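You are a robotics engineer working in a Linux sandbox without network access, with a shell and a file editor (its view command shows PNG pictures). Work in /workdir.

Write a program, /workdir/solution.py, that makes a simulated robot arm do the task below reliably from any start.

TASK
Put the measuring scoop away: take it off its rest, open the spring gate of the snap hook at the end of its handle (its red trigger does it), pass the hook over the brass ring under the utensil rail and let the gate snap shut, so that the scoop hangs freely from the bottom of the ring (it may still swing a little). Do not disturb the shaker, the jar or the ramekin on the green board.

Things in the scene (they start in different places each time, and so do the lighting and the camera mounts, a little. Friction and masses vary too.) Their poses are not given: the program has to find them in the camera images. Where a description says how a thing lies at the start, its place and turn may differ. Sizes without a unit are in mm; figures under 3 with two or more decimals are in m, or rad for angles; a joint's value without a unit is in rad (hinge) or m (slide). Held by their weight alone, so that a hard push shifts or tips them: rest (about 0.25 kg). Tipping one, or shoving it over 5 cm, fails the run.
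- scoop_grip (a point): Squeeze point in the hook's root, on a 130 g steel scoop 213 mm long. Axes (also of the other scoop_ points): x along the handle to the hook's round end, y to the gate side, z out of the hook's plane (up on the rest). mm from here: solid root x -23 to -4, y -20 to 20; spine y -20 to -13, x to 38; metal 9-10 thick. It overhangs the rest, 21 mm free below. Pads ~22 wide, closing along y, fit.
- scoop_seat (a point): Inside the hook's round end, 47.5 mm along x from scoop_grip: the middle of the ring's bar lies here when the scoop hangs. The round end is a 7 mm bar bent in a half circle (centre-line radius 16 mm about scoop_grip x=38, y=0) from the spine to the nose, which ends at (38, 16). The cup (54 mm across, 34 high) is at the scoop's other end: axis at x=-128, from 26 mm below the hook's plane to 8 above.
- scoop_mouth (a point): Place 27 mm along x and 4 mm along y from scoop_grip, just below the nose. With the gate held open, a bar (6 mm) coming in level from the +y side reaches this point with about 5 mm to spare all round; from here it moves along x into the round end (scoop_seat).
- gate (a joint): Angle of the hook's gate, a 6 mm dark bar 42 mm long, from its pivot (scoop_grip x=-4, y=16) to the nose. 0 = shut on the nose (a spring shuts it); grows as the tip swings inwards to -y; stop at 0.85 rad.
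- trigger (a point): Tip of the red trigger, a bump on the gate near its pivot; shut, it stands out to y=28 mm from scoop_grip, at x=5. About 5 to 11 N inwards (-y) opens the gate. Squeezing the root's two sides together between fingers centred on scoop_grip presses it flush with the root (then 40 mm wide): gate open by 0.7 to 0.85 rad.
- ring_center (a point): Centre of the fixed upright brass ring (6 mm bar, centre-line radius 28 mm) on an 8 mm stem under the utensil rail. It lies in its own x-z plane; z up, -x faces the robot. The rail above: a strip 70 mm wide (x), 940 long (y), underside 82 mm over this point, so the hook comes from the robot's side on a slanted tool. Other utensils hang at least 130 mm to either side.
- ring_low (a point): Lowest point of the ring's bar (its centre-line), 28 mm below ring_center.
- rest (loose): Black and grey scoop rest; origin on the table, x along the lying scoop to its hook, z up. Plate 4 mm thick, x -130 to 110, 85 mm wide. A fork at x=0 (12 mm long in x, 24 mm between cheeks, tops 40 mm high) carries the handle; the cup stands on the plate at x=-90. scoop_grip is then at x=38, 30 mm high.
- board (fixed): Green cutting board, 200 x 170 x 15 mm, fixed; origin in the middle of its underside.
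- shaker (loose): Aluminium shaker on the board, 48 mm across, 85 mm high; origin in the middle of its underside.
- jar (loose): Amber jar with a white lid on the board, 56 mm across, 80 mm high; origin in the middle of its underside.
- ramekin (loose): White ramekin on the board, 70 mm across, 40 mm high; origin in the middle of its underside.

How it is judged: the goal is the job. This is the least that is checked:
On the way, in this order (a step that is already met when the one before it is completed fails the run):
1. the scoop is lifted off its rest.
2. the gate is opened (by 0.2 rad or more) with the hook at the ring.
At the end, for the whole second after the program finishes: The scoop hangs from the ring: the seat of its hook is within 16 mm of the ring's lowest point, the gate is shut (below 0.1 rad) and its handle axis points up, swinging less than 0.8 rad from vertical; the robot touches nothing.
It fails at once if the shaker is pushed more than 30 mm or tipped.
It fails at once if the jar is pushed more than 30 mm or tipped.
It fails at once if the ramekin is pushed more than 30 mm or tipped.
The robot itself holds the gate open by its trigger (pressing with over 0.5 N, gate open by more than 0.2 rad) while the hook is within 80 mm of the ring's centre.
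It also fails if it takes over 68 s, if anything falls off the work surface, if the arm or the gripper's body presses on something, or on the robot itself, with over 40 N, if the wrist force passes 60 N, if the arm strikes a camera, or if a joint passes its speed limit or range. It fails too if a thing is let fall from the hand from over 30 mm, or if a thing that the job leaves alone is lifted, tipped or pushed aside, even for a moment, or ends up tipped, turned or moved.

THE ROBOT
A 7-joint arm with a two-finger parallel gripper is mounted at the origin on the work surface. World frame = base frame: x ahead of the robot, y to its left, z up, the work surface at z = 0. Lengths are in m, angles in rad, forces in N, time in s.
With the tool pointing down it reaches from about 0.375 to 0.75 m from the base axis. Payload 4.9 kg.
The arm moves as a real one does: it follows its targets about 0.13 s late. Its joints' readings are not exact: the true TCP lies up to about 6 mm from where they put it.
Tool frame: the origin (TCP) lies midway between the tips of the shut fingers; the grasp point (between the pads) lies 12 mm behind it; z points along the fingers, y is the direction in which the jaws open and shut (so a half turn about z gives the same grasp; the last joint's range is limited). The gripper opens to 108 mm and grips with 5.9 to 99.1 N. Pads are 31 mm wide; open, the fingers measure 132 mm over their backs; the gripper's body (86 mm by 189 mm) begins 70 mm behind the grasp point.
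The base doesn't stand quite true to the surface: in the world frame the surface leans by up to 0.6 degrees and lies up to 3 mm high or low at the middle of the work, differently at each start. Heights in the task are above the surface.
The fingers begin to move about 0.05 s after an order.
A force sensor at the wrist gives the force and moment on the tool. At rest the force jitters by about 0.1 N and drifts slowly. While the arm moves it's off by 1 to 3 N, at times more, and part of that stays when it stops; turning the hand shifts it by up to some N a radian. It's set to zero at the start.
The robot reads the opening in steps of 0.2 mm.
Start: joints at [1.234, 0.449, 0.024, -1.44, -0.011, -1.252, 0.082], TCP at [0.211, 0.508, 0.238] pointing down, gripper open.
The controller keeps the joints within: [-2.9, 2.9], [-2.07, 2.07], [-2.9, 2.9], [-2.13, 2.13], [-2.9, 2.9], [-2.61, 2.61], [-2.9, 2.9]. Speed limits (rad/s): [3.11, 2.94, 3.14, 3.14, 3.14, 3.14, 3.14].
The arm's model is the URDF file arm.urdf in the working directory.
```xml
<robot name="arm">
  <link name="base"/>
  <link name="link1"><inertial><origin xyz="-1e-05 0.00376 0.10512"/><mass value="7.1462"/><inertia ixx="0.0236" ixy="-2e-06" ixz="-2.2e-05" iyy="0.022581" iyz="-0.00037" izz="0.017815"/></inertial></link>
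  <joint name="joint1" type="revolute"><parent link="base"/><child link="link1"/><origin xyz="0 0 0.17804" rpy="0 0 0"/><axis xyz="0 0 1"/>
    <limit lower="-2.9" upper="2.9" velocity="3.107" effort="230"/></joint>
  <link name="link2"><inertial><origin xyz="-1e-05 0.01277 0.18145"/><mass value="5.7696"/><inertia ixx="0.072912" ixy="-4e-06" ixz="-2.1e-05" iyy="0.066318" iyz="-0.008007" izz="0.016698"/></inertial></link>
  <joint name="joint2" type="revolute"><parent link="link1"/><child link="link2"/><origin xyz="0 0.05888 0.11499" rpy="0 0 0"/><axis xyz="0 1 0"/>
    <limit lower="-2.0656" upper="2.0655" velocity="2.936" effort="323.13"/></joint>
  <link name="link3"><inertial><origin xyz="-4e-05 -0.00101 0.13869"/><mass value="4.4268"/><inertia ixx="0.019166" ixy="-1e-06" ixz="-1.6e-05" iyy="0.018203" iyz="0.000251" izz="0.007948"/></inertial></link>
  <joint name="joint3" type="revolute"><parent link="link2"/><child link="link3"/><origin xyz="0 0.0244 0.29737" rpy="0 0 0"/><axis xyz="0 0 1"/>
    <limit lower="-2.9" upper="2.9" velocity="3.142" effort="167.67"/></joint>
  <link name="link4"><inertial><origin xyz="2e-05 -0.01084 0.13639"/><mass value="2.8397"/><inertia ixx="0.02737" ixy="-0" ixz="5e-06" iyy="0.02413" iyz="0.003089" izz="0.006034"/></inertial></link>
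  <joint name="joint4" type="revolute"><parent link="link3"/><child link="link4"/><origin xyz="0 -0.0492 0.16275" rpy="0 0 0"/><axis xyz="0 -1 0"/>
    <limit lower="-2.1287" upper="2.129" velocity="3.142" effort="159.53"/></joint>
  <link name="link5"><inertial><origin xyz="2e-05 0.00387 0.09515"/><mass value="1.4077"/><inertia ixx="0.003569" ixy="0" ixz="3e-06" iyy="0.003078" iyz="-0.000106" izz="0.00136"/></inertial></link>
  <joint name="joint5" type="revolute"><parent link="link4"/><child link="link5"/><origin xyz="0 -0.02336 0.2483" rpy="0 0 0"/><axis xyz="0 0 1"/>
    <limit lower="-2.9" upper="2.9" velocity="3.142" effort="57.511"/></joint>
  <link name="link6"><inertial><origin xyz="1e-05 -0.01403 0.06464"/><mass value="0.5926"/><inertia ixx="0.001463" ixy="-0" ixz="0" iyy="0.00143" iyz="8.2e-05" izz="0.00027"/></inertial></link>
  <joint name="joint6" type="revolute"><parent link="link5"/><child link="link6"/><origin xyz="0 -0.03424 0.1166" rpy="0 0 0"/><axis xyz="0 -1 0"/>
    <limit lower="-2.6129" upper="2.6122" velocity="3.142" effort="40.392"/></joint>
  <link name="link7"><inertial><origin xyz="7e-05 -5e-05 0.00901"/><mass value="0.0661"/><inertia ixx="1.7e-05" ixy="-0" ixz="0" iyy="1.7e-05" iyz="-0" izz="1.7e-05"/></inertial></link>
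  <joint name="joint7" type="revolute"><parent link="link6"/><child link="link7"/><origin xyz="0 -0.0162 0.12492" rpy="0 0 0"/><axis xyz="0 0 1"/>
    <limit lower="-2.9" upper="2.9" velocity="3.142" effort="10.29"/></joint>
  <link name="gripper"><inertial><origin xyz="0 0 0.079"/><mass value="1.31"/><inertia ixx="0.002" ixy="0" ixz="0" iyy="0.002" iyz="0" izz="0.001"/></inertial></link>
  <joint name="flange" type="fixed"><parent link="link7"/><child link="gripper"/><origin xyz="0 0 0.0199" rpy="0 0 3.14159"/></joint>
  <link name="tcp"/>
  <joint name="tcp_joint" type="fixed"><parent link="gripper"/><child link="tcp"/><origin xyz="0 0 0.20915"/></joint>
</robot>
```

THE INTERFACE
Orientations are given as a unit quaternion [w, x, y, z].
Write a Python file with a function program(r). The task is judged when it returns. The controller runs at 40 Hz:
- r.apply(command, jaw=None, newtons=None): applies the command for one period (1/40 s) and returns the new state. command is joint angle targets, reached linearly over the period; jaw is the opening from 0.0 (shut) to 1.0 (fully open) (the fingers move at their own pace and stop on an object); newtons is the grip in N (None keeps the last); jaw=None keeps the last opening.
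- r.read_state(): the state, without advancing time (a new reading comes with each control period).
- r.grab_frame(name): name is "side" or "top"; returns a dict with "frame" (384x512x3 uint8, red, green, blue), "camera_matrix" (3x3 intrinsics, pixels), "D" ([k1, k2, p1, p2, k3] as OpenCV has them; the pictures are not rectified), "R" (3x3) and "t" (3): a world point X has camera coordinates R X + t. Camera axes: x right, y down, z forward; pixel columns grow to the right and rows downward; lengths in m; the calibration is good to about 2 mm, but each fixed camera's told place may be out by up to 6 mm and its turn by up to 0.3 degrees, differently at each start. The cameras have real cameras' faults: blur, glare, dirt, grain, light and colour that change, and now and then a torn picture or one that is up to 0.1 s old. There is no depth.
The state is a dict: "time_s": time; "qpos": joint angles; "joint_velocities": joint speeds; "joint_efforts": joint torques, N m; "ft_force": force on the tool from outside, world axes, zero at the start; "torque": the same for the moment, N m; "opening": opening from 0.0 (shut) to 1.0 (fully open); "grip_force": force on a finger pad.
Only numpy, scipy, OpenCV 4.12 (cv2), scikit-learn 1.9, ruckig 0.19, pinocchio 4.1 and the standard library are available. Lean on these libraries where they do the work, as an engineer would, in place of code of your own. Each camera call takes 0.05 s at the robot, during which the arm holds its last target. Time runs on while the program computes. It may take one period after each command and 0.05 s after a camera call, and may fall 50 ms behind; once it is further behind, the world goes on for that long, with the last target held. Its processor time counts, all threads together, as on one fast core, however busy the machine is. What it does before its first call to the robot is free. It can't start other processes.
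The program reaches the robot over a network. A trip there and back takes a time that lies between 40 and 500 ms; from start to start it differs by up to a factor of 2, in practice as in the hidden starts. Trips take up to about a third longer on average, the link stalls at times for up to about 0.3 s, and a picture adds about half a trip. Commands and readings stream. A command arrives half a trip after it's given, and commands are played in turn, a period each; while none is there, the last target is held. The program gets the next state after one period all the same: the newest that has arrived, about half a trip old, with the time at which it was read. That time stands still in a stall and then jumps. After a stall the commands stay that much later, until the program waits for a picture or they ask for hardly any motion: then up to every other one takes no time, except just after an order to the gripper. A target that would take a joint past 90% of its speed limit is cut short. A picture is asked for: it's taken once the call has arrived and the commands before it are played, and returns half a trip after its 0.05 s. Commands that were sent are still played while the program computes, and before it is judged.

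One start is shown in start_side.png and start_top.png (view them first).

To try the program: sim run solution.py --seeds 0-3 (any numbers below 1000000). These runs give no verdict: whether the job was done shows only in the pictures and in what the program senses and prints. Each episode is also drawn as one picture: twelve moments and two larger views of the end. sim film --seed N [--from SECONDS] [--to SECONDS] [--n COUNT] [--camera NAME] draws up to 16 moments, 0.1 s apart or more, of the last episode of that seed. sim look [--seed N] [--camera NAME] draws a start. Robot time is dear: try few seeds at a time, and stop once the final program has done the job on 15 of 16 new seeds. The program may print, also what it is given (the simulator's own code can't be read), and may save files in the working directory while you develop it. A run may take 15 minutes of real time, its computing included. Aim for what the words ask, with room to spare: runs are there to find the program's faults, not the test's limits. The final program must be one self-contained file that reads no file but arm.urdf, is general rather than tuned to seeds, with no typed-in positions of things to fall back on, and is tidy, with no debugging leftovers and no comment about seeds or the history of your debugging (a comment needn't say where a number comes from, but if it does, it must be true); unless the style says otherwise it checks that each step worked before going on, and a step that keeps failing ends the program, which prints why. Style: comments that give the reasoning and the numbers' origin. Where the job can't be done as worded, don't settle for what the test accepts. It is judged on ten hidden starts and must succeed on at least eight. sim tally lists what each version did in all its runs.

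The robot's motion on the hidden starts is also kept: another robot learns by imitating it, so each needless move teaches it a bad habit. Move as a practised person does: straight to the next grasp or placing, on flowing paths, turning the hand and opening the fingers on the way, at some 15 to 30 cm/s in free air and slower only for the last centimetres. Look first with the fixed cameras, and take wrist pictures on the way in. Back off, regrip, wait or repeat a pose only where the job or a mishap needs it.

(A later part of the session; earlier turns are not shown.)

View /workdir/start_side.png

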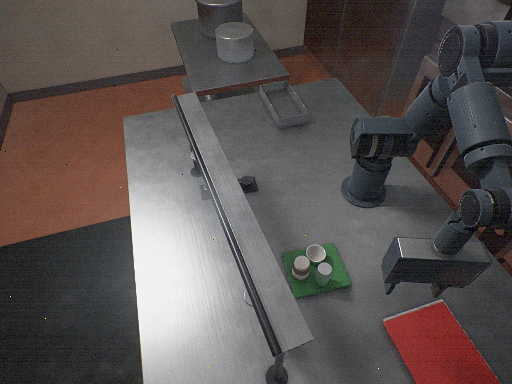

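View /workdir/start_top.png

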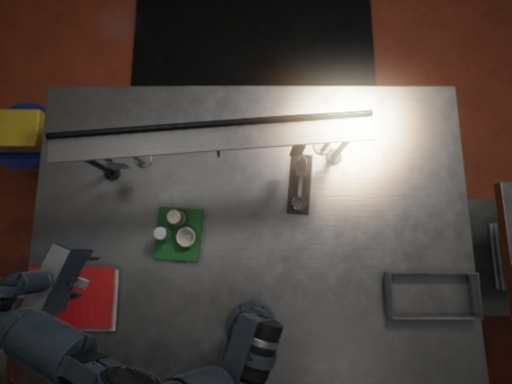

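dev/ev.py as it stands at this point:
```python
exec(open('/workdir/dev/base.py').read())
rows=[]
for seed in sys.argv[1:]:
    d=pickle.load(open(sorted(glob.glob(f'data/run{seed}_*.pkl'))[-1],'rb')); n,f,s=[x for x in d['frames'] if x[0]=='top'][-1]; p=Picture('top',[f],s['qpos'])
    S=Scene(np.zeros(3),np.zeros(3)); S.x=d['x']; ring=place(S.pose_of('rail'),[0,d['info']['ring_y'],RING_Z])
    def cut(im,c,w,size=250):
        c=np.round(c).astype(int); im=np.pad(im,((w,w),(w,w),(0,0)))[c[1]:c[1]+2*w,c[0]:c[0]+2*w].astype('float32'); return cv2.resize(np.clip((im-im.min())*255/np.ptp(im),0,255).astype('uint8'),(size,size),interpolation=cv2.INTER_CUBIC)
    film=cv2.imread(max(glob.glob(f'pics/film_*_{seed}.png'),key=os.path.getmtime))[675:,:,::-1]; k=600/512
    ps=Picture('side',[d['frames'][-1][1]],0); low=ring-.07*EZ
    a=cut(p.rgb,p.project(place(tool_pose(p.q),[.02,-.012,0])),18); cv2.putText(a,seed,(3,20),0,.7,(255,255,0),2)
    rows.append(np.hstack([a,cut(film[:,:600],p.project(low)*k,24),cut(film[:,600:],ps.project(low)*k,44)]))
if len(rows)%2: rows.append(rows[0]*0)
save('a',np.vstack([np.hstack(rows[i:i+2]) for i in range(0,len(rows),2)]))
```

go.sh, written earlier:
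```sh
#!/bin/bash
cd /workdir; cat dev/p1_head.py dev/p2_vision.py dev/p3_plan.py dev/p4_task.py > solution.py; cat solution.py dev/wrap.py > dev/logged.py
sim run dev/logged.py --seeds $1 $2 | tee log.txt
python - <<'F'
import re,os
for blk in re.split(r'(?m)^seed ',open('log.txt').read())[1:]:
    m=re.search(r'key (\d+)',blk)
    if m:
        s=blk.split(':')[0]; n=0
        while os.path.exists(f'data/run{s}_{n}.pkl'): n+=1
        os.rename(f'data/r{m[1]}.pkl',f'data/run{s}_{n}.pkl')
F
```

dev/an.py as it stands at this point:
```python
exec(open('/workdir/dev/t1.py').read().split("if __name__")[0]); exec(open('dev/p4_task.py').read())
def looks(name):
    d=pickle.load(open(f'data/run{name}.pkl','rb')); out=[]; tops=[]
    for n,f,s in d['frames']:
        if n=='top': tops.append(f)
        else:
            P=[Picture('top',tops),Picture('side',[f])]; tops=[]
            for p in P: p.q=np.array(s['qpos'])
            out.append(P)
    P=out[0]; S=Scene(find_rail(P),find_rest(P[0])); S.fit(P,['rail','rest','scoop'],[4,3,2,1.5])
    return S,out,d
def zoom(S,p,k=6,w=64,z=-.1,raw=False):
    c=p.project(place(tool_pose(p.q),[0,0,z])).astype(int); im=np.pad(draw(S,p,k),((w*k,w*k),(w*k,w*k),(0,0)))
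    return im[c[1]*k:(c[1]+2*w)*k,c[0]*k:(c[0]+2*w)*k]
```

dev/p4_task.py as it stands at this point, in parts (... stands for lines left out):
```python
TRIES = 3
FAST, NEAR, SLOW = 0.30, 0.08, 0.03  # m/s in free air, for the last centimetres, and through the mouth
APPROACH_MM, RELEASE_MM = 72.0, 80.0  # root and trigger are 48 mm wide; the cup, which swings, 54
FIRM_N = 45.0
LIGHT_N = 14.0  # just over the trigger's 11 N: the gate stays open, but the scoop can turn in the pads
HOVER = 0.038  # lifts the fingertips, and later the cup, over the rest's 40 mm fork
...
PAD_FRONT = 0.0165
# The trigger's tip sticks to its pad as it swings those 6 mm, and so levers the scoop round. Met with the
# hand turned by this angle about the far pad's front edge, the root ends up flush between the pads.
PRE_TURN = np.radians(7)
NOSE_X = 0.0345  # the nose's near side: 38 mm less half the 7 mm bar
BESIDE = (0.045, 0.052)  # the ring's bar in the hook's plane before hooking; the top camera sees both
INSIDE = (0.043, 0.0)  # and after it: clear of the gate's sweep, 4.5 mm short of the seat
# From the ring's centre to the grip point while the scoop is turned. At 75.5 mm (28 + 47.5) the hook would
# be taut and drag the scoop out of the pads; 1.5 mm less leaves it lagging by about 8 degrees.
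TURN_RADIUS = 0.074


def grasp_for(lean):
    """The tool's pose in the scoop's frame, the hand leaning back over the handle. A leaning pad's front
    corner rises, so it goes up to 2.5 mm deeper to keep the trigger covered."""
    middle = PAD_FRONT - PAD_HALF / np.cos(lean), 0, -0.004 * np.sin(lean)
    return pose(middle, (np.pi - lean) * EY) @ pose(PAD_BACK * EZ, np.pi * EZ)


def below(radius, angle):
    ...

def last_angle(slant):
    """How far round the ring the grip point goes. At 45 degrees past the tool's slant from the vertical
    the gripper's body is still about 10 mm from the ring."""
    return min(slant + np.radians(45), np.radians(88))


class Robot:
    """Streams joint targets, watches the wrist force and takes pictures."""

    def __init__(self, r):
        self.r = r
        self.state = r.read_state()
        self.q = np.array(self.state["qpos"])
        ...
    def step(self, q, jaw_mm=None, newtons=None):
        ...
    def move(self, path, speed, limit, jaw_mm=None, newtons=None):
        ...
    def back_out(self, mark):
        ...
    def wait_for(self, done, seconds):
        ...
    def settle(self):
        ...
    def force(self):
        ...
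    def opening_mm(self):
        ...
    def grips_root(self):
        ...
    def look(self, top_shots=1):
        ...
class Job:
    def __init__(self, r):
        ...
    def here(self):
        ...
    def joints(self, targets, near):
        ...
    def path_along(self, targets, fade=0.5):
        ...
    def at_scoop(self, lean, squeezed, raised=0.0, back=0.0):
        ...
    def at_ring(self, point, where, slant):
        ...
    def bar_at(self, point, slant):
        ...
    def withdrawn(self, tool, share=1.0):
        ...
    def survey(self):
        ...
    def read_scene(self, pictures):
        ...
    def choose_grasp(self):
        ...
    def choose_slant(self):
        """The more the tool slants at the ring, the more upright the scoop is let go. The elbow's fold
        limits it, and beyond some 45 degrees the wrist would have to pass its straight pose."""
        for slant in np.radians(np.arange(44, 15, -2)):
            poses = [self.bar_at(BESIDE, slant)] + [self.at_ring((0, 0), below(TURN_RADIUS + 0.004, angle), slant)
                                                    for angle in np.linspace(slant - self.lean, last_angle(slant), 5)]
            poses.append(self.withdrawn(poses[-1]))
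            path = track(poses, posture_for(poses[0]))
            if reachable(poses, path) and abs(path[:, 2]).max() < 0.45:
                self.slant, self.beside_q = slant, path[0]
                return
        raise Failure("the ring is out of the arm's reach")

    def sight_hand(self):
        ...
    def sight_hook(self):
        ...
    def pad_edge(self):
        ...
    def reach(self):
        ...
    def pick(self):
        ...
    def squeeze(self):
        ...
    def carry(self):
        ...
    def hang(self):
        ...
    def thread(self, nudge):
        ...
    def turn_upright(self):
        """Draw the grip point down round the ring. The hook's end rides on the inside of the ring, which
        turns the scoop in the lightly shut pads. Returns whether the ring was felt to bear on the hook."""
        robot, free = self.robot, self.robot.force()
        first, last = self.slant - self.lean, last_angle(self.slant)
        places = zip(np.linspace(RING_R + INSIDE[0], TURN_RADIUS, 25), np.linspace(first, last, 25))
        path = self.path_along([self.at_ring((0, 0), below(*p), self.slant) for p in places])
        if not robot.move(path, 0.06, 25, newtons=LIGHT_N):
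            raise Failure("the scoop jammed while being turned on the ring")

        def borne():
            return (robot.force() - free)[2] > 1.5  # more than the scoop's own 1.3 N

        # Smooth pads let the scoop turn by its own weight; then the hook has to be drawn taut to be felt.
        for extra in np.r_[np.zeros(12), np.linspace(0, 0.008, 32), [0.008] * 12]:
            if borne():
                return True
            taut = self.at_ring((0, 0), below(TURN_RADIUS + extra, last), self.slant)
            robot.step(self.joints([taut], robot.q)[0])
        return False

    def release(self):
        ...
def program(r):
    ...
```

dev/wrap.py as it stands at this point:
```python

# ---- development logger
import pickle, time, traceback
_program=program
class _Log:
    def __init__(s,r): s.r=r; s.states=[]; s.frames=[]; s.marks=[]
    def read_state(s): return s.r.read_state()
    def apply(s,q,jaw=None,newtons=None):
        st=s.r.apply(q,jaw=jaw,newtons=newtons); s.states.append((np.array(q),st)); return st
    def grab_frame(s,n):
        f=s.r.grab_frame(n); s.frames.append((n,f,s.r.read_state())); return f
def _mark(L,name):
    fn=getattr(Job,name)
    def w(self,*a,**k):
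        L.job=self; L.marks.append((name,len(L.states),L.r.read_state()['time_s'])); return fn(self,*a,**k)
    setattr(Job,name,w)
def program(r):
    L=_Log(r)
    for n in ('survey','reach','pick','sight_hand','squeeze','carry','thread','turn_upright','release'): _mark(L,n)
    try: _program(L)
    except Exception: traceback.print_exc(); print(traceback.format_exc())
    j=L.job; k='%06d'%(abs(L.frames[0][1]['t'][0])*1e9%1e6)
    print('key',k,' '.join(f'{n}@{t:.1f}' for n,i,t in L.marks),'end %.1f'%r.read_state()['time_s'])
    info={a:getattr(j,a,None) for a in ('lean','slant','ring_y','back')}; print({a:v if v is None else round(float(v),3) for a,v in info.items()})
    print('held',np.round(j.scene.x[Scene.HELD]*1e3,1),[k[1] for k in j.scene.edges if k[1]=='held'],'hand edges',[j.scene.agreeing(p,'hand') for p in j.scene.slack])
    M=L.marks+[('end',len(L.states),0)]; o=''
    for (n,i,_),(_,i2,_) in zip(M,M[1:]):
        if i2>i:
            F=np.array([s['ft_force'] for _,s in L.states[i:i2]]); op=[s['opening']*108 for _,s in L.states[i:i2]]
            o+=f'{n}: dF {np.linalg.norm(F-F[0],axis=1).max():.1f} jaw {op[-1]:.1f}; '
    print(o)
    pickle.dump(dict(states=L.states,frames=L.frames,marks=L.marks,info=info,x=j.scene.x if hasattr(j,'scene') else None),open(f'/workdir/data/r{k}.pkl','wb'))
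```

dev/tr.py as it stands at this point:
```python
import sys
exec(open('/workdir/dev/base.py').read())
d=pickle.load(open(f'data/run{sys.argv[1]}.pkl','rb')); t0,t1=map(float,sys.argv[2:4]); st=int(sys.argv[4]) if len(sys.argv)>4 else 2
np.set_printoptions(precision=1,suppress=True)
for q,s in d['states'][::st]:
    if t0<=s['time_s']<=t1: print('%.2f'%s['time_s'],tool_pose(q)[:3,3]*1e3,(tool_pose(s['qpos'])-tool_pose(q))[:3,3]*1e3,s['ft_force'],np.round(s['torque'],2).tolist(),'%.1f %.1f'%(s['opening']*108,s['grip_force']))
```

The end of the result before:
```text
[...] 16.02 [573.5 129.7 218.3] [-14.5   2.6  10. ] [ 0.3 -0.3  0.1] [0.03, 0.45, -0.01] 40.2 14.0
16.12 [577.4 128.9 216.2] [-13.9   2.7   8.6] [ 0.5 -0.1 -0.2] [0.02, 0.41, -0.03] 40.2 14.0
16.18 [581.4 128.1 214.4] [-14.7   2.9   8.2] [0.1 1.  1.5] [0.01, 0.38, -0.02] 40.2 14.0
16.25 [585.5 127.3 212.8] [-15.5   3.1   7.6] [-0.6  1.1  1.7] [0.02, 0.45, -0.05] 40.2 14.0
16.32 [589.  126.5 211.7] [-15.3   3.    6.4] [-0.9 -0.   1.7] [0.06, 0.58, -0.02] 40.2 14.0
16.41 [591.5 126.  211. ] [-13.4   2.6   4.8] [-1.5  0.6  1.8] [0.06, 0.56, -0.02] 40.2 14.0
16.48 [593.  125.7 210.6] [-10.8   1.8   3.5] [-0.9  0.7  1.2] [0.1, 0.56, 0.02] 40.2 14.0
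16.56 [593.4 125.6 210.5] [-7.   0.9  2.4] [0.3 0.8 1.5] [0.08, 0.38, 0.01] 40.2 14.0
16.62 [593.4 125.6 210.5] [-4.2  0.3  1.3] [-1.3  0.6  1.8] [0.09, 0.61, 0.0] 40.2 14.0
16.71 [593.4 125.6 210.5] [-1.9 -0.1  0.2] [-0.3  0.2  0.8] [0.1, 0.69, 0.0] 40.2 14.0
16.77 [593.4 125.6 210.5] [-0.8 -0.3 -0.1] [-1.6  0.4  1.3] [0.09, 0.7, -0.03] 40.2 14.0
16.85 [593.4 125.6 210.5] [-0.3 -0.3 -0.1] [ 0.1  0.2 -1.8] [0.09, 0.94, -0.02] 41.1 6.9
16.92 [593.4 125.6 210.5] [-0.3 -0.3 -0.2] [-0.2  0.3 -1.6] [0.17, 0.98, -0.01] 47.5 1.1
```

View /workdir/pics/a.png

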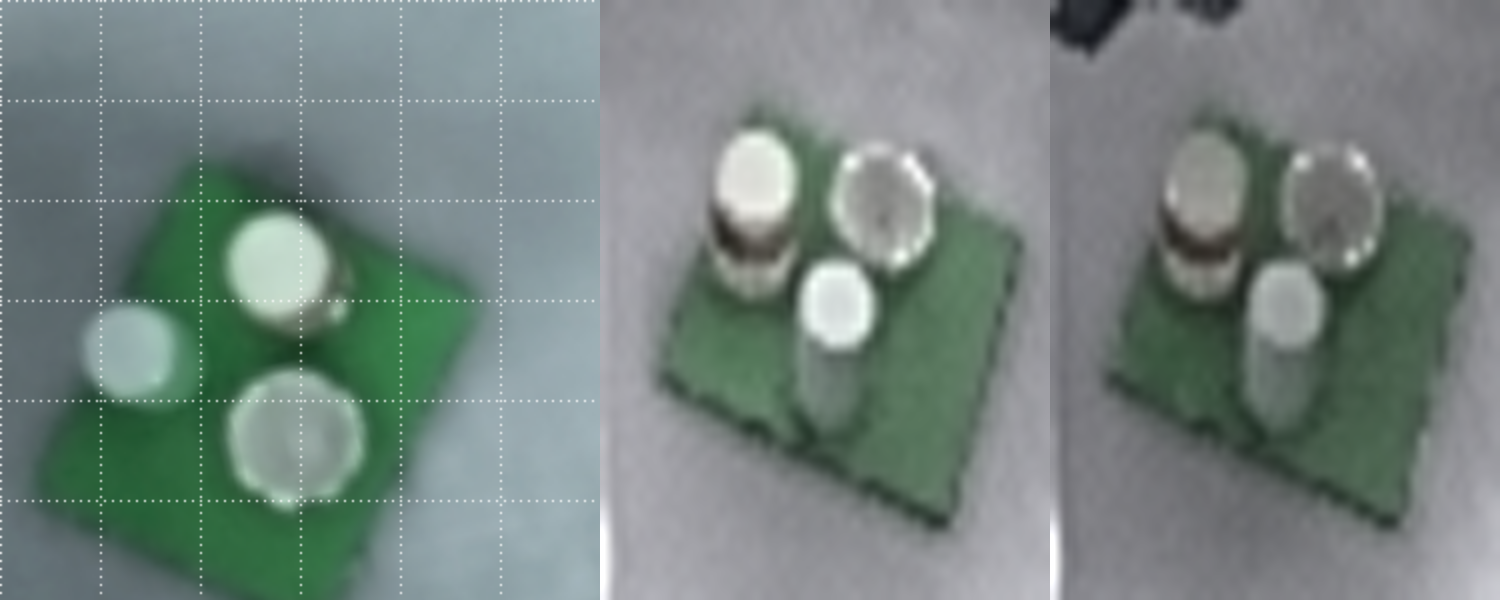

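```bash
cd /workdir/dev; python - <<'E'
s=open('p4_task.py').read()
a=s.index("# From the ring's centre to the grip point"); b=s.index("def grasp_for")
s=s[:a]+'''# From the ring's centre to the grip point. The scoop is turned at SLACK_RADIUS, where the hook's end rides
# high on the ring's far side and the cup sweeps some 10 mm further from what stands on the board. It is then
# drawn down to SEAT_RADIUS; at 75.5 mm (28 + 47.5) it would be taut and be dragged out of the pads.
SLACK_RADIUS, SEAT_RADIUS = 0.062, 0.0735


'''+s[b:]
s=s.replace('''class Robot:''','''def way_round(lean, slant, count):
    """The grip point's places in the ring's frame, from just hooked to seated."""
    s = np.linspace(0, 1, count)

    def ease(start, end):
        return np.sin(np.pi / 2 * np.clip((s - start) / (end - start), 0, 1))

    hooked, first = RING_R + INSIDE[0], slant - lean
    angle = first + (last_angle(slant) - first) * ease(0, 0.85)
    radius = hooked + (SLACK_RADIUS - hooked) * ease(0, 0.5) ** 2 + (SEAT_RADIUS - SLACK_RADIUS) * (1 - ease(1, 0.6))
    return [below(*p) for p in zip(radius, angle)]


class Robot:''').replace("(1 - ease(1, 0.6))","ease(0.62, 1) ** 2")
a=s.index("            poses = [self.bar_at(BESIDE, slant)] +"); b=s.index("            poses.append(self.withdrawn")
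s=s[:a]+'''            poses = [self.bar_at(BESIDE, slant)]
            poses += [self.at_ring((0, 0), p, slant) for p in way_round(self.lean, slant, 8)]
'''+s[b:]
a=s.index("        first, last = self.slant - self.lean, last_angle"); b=s.index("        if not robot.move(path, 0.06")
s=s[:a]+'''        path = self.path_along([self.at_ring((0, 0), p, self.slant) for p in way_round(self.lean, self.slant, 30)])
'''+s[b:]
s=s.replace("below(TURN_RADIUS + extra, last)","below(SEAT_RADIUS + extra, last_angle(self.slant))").replace("robot.move(path, 0.06, 25","robot.move(path, np.interp(np.arange(30), (16, 24), (0.07, SLOW)), 25")
open('p4_task.py','w').write(s)
E
python fake.py 66 47 2| cut -c1-220; ./go.sh 66,48,47,67; python ev.py 66 48 47 67; python tr.py 47_0 10 15 3 | cut -c1-110
```

View /workdir/pics/a.png

```text
66: cpu 0.68 lean 40 b32 slant 34| reach 3.2s cpu0.05 L1.02 c26 w1.1| pick 1.7s c16 w0.6| carry 3.4s cpu0.05 L1.13 c12 w1.5| hang 4.2s c43 w0.2| release 1.0s c45 w0.4| [0.14 2.09 1.43 1.25 2.52]
  q4 min at 5.4750000000000005 -2.0891293166968756 of 13.375
  gap 0.01590277644826919 3.725 [7000.   24.   92. -101.    3.] [ 0.49 -0.12  0.03]
47: cpu 0.41 lean 4 b0 slant 24| reach 2.2s cpu0.03 L1.00 c41 w0.5| pick 1.6s c39 w0.4| carry 2.0s cpu0.06 L1.09 c12 w0.6| hang 3.6s c22 w0.2| release 1.0s c26 w0.4| [0.05 2.09 0.41 1.25 0.88]
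  q4 min at 5.7250000000000005 -2.0928708635637663 of 10.275
  gap 0.02226887014799923 8.925 [7000.   24.  -92. -154.    3.] [0.52 0.03 0.22]
2: cpu 0.40 lean 0 b0 slant 44| reach 3.4s cpu0.04 L1.01 c35 w0.7| pick 1.6s c142 w0.3| carry 2.1s cpu0.04 L1.07 c12 w0.8| hang 3.6s c52 w0.3| release 1.0s c47 w0.3| [0.12 1.95 0.04 1.25 0.46]
  q4 min at 6.925000000000001 -1.9511874062098717 of 11.475000000000001
  gap 0.037253124542763826 1.55 [7000.    0.  -24.  -16.   17.] [0.37 0.2  0.14]
seed 66: ran (19.54 s, 0.97 s of it while the program computed)
  peaks (forces smoothed over 0.04 s; joint_speed as a share of its limit): {'wrist_N': 3.26, 'joint_speed': 0.47}
  printed:
    The scoop hangs on the ring.
    key 786603 survey@0.0 reach@1.6 pick@4.8 sight_hand@4.8 squeeze@6.7 carry@7.6 sight_hand@11.0 thread@12.2 turn_upright@14.4 release@16.4 end 18.1
    {'lean': 0.698, 'slant': 0.593, 'ring_y': 0.063, 'back': 0.032}
    held [ -0.9  -0.1  -0.2 -12.7] ['held'] hand edges [8, 19, 7, 21, 22, 20]
    reach: dF 5.0 jaw 71.9; sight_hand: dF 3.3 jaw 71.9; squeeze: dF 2.1 jaw 39.7; carry: dF 3.1 jaw 39.7; sight_hand: dF 1.4 jaw 39.7; thread: dF 1.7 jaw 39.7; turn_upright: dF 3.8 jaw 40.2; release: dF 3.7 jaw 79.9; 
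seed 48: ran (17.53 s, 0.73 s of it while the program computed)
  peaks (forces smoothed over 0.04 s; joint_speed as a share of its limit): {'wrist_N': 4.82, 'joint_speed': 0.25}
  printed:
    The scoop hangs on the ring.
    key 656053 survey@0.0 reach@1.1 pick@4.9 sight_hand@4.9 squeeze@6.6 carry@7.6 sight_hand@10.0 thread@10.9 turn_upright@13.1 release@14.6 end 16.1
    {'lean': 0.14, 'slant': 0.628, 'ring_y': 0.066, 'back': 0.005}
    held [ 0.1  0.3  0.1 24.8] ['held'] hand edges [13, 17, 6, 18, 21, 22]
    reach: dF 3.8 jaw 71.9; sight_hand: dF 2.8 jaw 71.9; squeeze: dF 2.2 jaw 39.7; carry: dF 5.7 jaw 39.7; sight_hand: dF 1.8 jaw 39.7; thread: dF 1.5 jaw 39.7; turn_upright: dF 5.4 jaw 40.2; release: dF 4.1 jaw 79.9; 
seed 47: ran (15.2 s, 0.69 s of it while the program computed)
  peaks (forces smoothed over 0.04 s; joint_speed as a share of its limit): {'wrist_N': 2.97, 'joint_speed': 0.21}
  printed:
    The scoop hangs on the ring.
    key 572776 survey@0.0 reach@1.1 pick@3.3 sight_hand@3.3 squeeze@4.8 carry@5.7 sight_hand@7.8 thread@8.6 turn_upright@10.8 release@12.3 end 13.8
    {'lean': 0.07, 'slant': 0.419, 'ring_y': -0.035, 'back': 0.0}
    held [-1.  -0.   0.1 -4.7] ['held'] hand edges [11, 15, 15, 17, 19, 21]
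    reach: dF 4.0 jaw 71.9; sight_hand: dF 1.6 jaw 71.9; squeeze: dF 2.5 jaw 39.7; carry: dF 5.8 jaw 39.7; sight_hand: dF 1.4 jaw 39.7; thread: dF 1.3 jaw 39.7; turn_upright: dF 3.1 jaw 40.2; release: dF 3.2 jaw 79.9; 
seed 67: ran (16.56 s, 0.77 s of it while the program computed)
  peaks (forces smoothed over 0.04 s; joint_speed as a share of its limit): {'wrist_N': 3.74, 'joint_speed': 0.24}
  printed:
    The scoop hangs on the ring.
    key 474124 survey@0.0 reach@1.1 pick@4.5 sight_hand@4.5 squeeze@6.1 carry@6.9 sight_hand@8.8 thread@9.7 turn_upright@11.9 release@13.6 end 15.1
    {'lean': 0.349, 'slant': 0.419, 'ring_y': -0.012, 'back': 0.014}
    held [-0.3  0.1 -0.   9.2] ['held'] hand edges [11, 19, 10, 14, 20, 16]
    reach: dF 4.1 jaw 71.9; sight_hand: dF 1.9 jaw 71.9; squeeze: dF 4.3 jaw 39.7; carry: dF 6.8 jaw 39.7; sight_hand: dF 2.3 jaw 39.7; thread: dF 1.6 jaw 39.7; turn_upright: dF 4.2 jaw 40.2; release: dF 3.2 jaw 79.9; 
seed 47 drawn, picture: /workdir/pics/film_46_47.png
seed 48 drawn, picture: /workdir/pics/film_46_48.png
seed 66 drawn, picture: /workdir/pics/film_46_66.png
seed 67 drawn, picture: /workdir/pics/film_46_67.png
4 run
10.00 [499.1  31.3 264.2] [-1.1 -7.9  0.4] [-1.7  0.6 -2.6] [0.19, 0.62, -0.01] 39.7 44.9
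10.07 [499.   33.6 263.9] [-0.6 -8.   0.6] [-1.1  1.3 -2.6] [0.19, 0.65, -0.02] 39.7 44.9
10.07 [498.4  35.7 263.5] [  0.  -10.1   1. ] [-1.1  1.3 -2.6] [0.19, 0.65, -0.02] 39.7 44.9
10.23 [497.3  37.6 262.9] [ 1.7 -7.3  1.3] [-1.   1.5 -2.5] [0.21, 0.61, 0.01] 39.7 44.9
10.30 [495.9  39.2 262.3] [ 3.2 -7.4  1.8] [-0.6  1.6 -2.7] [0.23, 0.64, 0.0] 39.7 44.9
10.38 [494.3  40.5 261.6] [ 4.9 -7.5  2.6] [-1.2  1.  -2.7] [0.18, 0.63, -0.0] 39.7 44.9
10.46 [492.5  41.8 260.8] [ 6.6 -6.6  3.3] [-0.7  1.6 -1.9] [0.18, 0.58, -0.01] 39.7 44.9
10.53 [490.7  42.9 260.1] [ 7.1 -5.8  2.9] [-1.   1.3 -2.5] [0.2, 0.62, 0.0] 39.7 44.9
10.60 [489.1  43.9 259.4] [ 7.2 -5.4  2.5] [-0.7  0.9 -1.8] [0.21, 0.63, 0.0] 39.7 44.9
10.68 [488.1  44.6 259. ] [ 6.3 -4.5  2.1] [-1.   1.2 -2.3] [0.22, 0.61, -0.01] 39.7 44.9
10.77 [487.8  44.8 258.9] [ 4.8 -3.3  1.7] [-0.9  1.  -1.8] [0.22, 0.64, 0.0] 39.7 44.9
10.83 [487.8  44.8 258.8] [ 3.3 -2.2  1.3] [-1.1  1.2 -1.6] [0.22, 0.62, -0.01] 39.7 44.9
10.90 [488.   44.7 258.3] [ 1.6 -1.3  1.4] [-0.9  2.3 -1.8] [0.22, 0.63, -0.0] 39.7 44.9
10.98 [488.8  44.5 256.3] [-0.4 -0.1  2.9] [-1.1  1.4 -2.7] [0.23, 0.64, 0.01] 39.7 44.9
11.07 [490.5  44.  252.9] [-2.6  0.8  6.1] [-0.8  1.3 -2.6] [0.2, 0.62, 0.01] 40.2 13.9
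11.11 [493.3  43.2 248.8] [-5.3  1.6 10.2] [-0.9  1.3 -2.4] [0.2, 0.61, 0.0] 40.2 14.0
11.19 [496.7  42.2 244.9] [-8.4  2.7 13.8] [-1.3  1.4 -2.1] [0.18, 0.63, -0.0] 40.2 14.0
11.28 [500.5  41.1 241.5] [-11.    4.3  15.2] [-1.2  1.1 -1.9] [0.22, 0.65, 0.0] 40.2 14.0
11.35 [504.7  39.9 238.6] [-13.7   5.2  15. ] [-1.   1.5 -2. ] [0.21, 0.63, -0.0] 40.2 14.0
11.43 [509.2  38.6 236.1] [-15.3   5.2  12.7] [-1.6  2.2 -3.5] [0.2, 0.64, -0.01] 40.2 14.0
11.52 [513.7  37.3 233.9] [-16.5   4.9  10. ] [-0.8  1.6 -3.1] [0.2, 0.65, -0.02] 40.2 14.0
11.58 [518.3  36.  231.7] [-18.1   4.9   8.7] [-1.9  1.2 -3.1] [0.22, 0.67, -0.02] 40.2 14.0
11.67 [522.7  34.7 229.3] [-17.5   4.8   8.2] [-1.2  0.9 -0.9] [0.2, 0.54, 0.01] 40.2 14.0
11.74 [526.8  33.6 227.1] [-16.7   4.8   8.3] [-1.4  1.2 -1. ] [0.22, 0.52, 0.02] 40.2 14.0
11.81 [528.7  33.  223.9] [-14.5   4.2   9.7] [-1.3  1.2 -0.1] [0.23, 0.52, 0.02] 40.2 14.0
11.89 [528.8  33.  220.9] [-9.6  2.7 10.2] [-2.2  1.9 -1. ] [0.23, 0.68, 0.01] 40.2 14.0
11.97 [528.2  33.2 218.5] [-4.8  1.3 10.2] [-2.4  1.4 -1.6] [0.2, 0.59, -0.0] 40.2 14.0
12.04 [527.5  33.4 216.5] [-0.6  0.1  9.7] [-1.9  1.4 -0.2] [0.15, 0.47, -0.02] 40.2 14.0
12.12 [527.   33.5 215.1] [ 2.1 -0.5  8.5] [-1.9  2.  -0. ] [0.21, 0.43, 0.01] 40.2 14.0
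12.19 [526.8  33.5 214.6] [ 2.5 -0.8  6.3] [-1.2  1.9  1. ] [0.18, 0.33, 0.04] 40.2 14.0
12.26 [526.8  33.5 214.6] [ 1.7 -0.8  4.2] [-1.6  1.3  0.3] [0.19, 0.42, 0.03] 40.2 14.0
12.34 [526.8  33.5 214.6] [ 1.1 -0.3  2.4] [-0.5  1.3  2.5] [0.12, 0.03, 0.03] 40.2 14.0
12.42 [526.8  33.5 214.6] [0.7 0.  1.3] [-0.6  1.5  0.1] [0.18, 0.25, 0.05] 40.2 14.0
12.49 [526.8  33.5 214.6] [0.3 0.1 0.6] [-0.8  1.8  1. ] [0.2, 0.44, 0.09] 40.2 8.5
12.57 [526.8  33.5 214.6] [-0.3 -0.  -0. ] [-1.2  1.4 -2.2] [0.21, 0.81, -0.01] 46.5 2.0
12.64 [526.8  33.5 214.6] [-0.2  0.  -0.1] [-0.7  1.  -0.5] [0.17, 0.55, -0.02] 55.5 0.0
12.71 [526.7  33.6 214.7] [-0.2 -0.1 -0.2] [-1.1  1.2 -0.4] [0.17, 0.57, -0.03] 64.2 0.0
12.78 [526.1  33.8 215.8] [ 0.5 -0.3 -1.3] [-1.1  1.2 -0.5] [0.18, 0.57, -0.02] 74.0 0.0
12.87 [524.4  34.2 218.4] [ 2.1 -0.7 -3.9] [-1.1  1.3 -0.5] [0.19, 0.57, -0.01] 79.0 0.0
12.93 [521.5  35.  223.1] [ 5.  -1.5 -8.6] [-1.1  1.1 -0.5] [0.18, 0.56, -0.02] 79.7 0.0
13.02 [516.9  36.4 230.7] [  9.1  -3.2 -16. ] [-1.   1.3 -0.4] [0.19, 0.54, 0.01] 79.9 0.0
13.09 [511.2  38.  239.8] [ 13.   -5.  -23.4] [-0.6  1.  -1.6] [0.17, 0.59, -0.0] 79.9 0.0
13.16 [505.5  39.6 249.2] [ 16.6  -6.  -29.3] [-0.2  1.4 -2.1] [0.2, 0.56, -0.01] 79.9 0.0
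13.24 [500.2  41.1 257.7] [ 17.6  -5.9 -30.3] [-0.3  1.7 -1.3] [0.17, 0.57, -0.01] 79.9 0.0
13.29 [496.4  42.2 263.8] [ 18.2  -5.7 -30.6] [-1.7  1.4 -1.4] [0.18, 0.56, -0.01] 79.9 0.0
13.39 [494.3  42.8 267.3] [ 13.3  -3.9 -21.1] [-2.1  1.8  1. ] [0.19, 0.57, -0.0] 79.9 0.0
13.46 [493.2  43.1 269.1] [  9.8  -2.8 -14.7] [-0.3  1.9 -0.3] [0.22, 0.58, -0.01] 79.9 0.0
13.53 [492.9  43.2 269.5] [ 5.9 -1.4 -7.6] [-2.   1.6  0.3] [0.19, 0.58, -0.0] 79.9 0.0
13.62 [492.9  43.2 269.5] [ 2.8 -0.4 -2.5] [-1.2  0.5 -0.3] [0.19, 0.57, -0.0] 79.9 0.0
13.69 [492.9  43.2 269.5] [ 1.2 -0.1 -0.7] [-1.6  1.1 -0. ] [0.18, 0.58, -0.01] 79.9 0.0
13.77 [492.9  43.2 269.5] [ 0.4 -0.1 -0.3] [-1.6  1.7 -0.3] [0.18, 0.57, -0.0] 79.9 0.0
```

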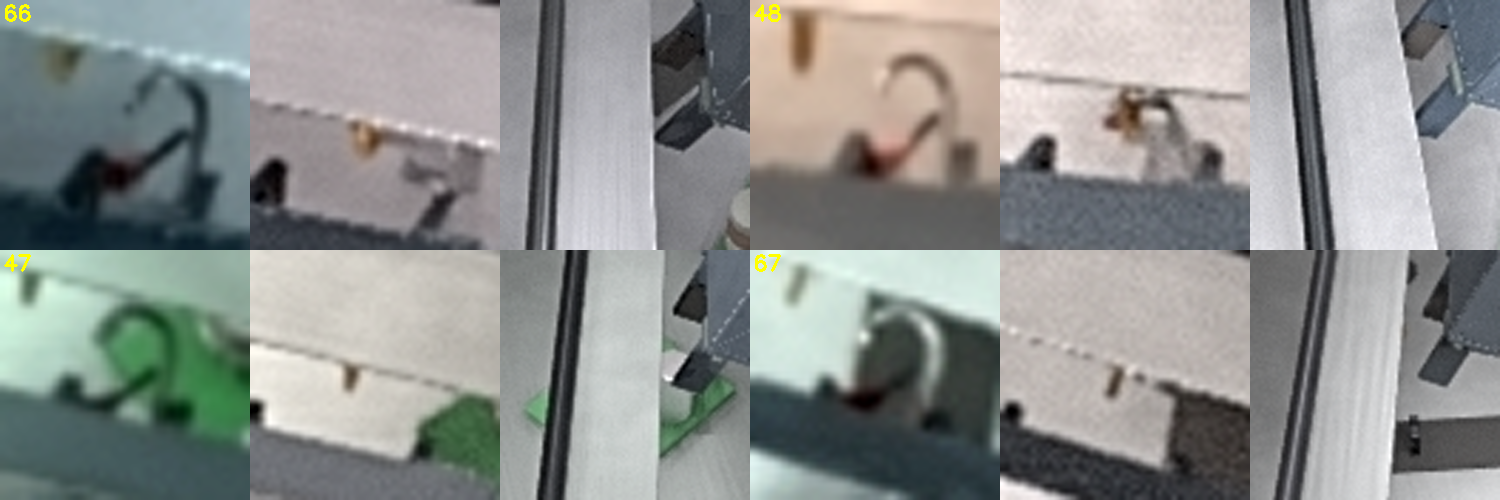

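```bash
cd /workdir; a=$(sim film --seed 47 --from 13.6 --to 15.1 --n 16 --camera top | awk '{print $2}'); b=$(sim film --seed 67 --from 15.0 --to 16.5 --n 16 --camera top| awk '{print $2}'); python - $a $b <<'E'
import cv2,sys,numpy as np
rows=[]
for f,(x,y) in zip(sys.argv[1:],((142,106),(163,108))):
    im=cv2.imread(f); t=[cv2.resize(im[225*(k//4)+y-15:225*(k//4)+y+15,300*(k%4)+x-15:300*(k%4)+x+15],(190,190),interpolation=cv2.INTER_CUBIC) for k in range(16)]
    rows+=[np.hstack(t[:8]),np.hstack(t[8:])]
cv2.imwrite('pics/a.png',np.clip(np.vstack(rows)*1.4,0,255).astype('uint8'))
E
```

View /workdir/pics/a.png

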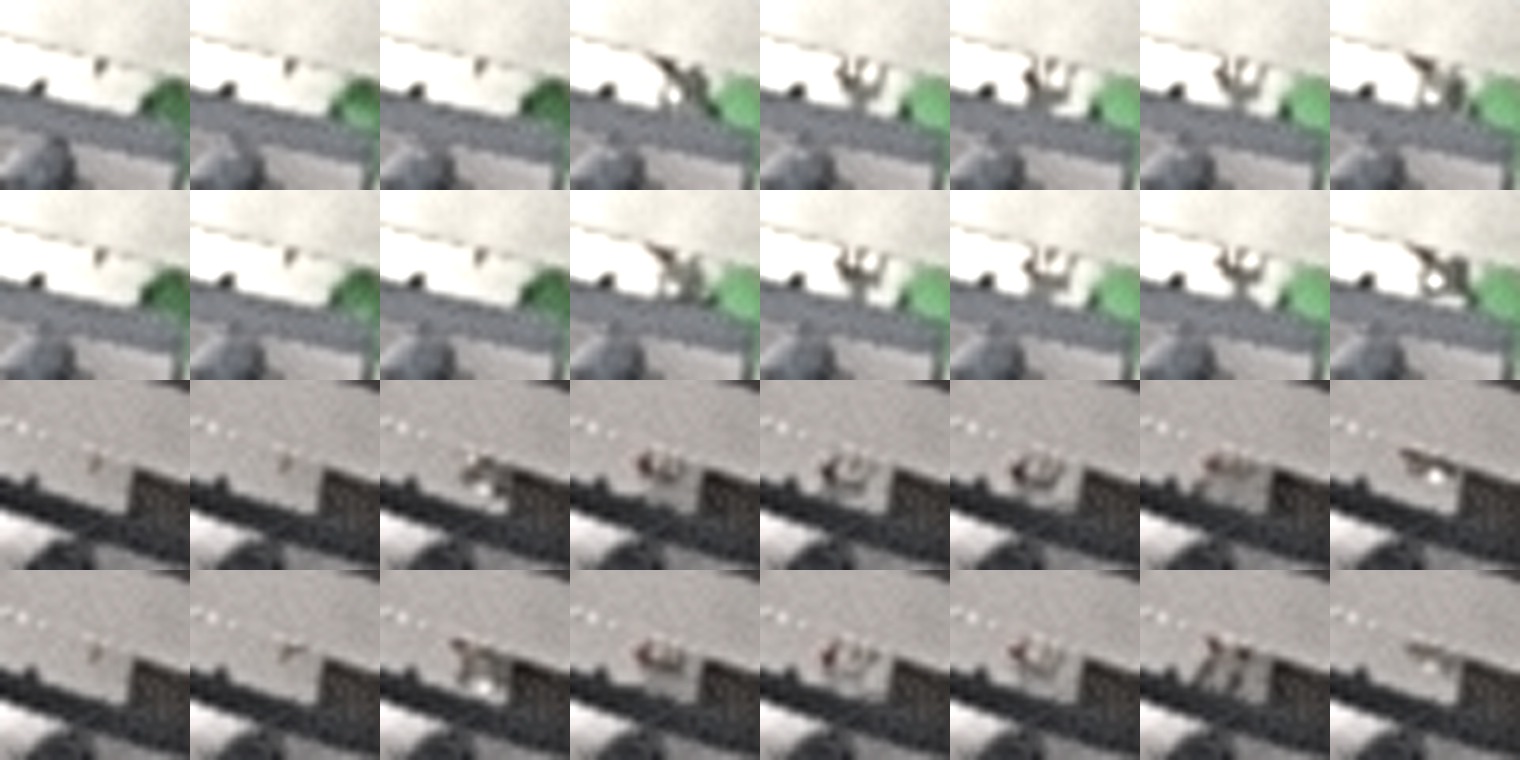

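```bash
cd /workdir/dev; python - <<'E'
s=open('p4_task.py').read()
s=s.replace("At 45 degrees past","At 50 degrees past").replace("still about 10 mm from the ring","still about 6 mm from the ring").replace("slant + np.radians(45), np.radians(88)","slant + np.radians(50), np.radians(90)")
open('p4_task.py','w').write(s)
s=open('wrap.py').read().replace("    j=L.job;","    for _ in range(8*os.path.exists('/workdir/dev/AFTER')): L.grab_frame('side')\n    j=L.job;").replace("import pickle,","import os, pickle,"); open('wrap.py','w').write(s)
E
touch AFTER; ./go.sh 51,27; rm AFTER; cat > t17.py <<'E'
exec(open('/workdir/dev/base.py').read())
rows=[]
for seed in (51,27):
    d=pickle.load(open(f'data/run{seed}_0.pkl','rb')); S=Scene(np.zeros(3),np.zeros(3)); S.x=d['x']; row=[]
    i,j=np.mgrid[:300,:190]*.001+0; i=i*1.0
    for n,f,s in d['frames'][-8:]:
        p=Picture('side',[f],Q0); X=place(S.pose_of('rail'),np.stack([(j-.095)*1.3,0*i+d['info']['ring_y'],RING_Z+.04-i*1.0],-1))
        im=cv2.remap(p.rgb,p.project(X,S.camera_pose(p)).astype('float32'),None,cv2.INTER_CUBIC); im=np.clip(im*1.3,0,255).astype('uint8'); im=cv2.resize(im,(371,450))
        for a in (-30,-15,0,15,30):
            for t in np.arange(.06,.24,.015): cv2.circle(im,(int(185+1500*t*np.sin(np.radians(a))),int(60+1500*t*np.cos(np.radians(a)))),1,(255,255,0),-1)
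        row.append(im)
    rows+=[np.hstack(row[:4]),np.hstack(row[4:])]
save('a',np.vstack(rows))
E
python t17.py
```

View /workdir/pics/a.png

```text
seed 51: ran (17.17 s, 0.63 s of it while the program computed)
  peaks (forces smoothed over 0.04 s; joint_speed as a share of its limit): {'wrist_N': 3.42, 'joint_speed': 0.17}
  printed:
    The scoop hangs on the ring.
    key 279808 survey@0.0 reach@1.2 pick@3.3 sight_hand@3.3 squeeze@5.0 carry@5.8 sight_hand@8.1 thread@8.9 turn_upright@11.1 release@12.5 end 15.8
    {'lean': 0.0, 'slant': 0.419, 'ring_y': -0.051, 'back': 0.0}
    held [-1.   0.1  0.1 13. ] ['held'] hand edges [14, 22, 12, 22, 20, 17]
    reach: dF 3.7 jaw 71.9; sight_hand: dF 2.5 jaw 71.9; squeeze: dF 2.4 jaw 39.7; carry: dF 5.4 jaw 39.7; sight_hand: dF 1.3 jaw 39.7; thread: dF 1.1 jaw 39.7; turn_upright: dF 4.8 jaw 40.2; release: dF 4.4 jaw 79.9; 
seed 27: ran (17.66 s, 0.89 s of it while the program computed)
  peaks (forces smoothed over 0.04 s; joint_speed as a share of its limit): {'wrist_N': 4.82, 'joint_speed': 0.49}
  printed:
    The scoop hangs on the ring.
    key 968953 survey@0.0 reach@1.2 pick@3.6 sight_hand@3.6 squeeze@5.2 carry@6.0 sight_hand@8.0 thread@9.0 turn_upright@11.1 release@13.0 end 16.3
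    {'lean': 0.419, 'slant': 0.524, 'ring_y': 0.054, 'back': 0.017}
    held [-1.4 -0.  -0.1 -0.5] ['held'] hand edges [11, 21, 17, 7, 11, 23]
    reach: dF 3.8 jaw 71.9; sight_hand: dF 3.2 jaw 71.9; squeeze: dF 4.6 jaw 39.7; carry: dF 8.2 jaw 39.7; sight_hand: dF 2.0 jaw 39.7; thread: dF 1.3 jaw 39.7; turn_upright: dF 4.4 jaw 40.2; release: dF 5.7 jaw 79.9; 
seed 27 drawn, picture: /workdir/pics/film_48_27.png
seed 51 drawn, picture: /workdir/pics/film_48_51.png
2 run
```

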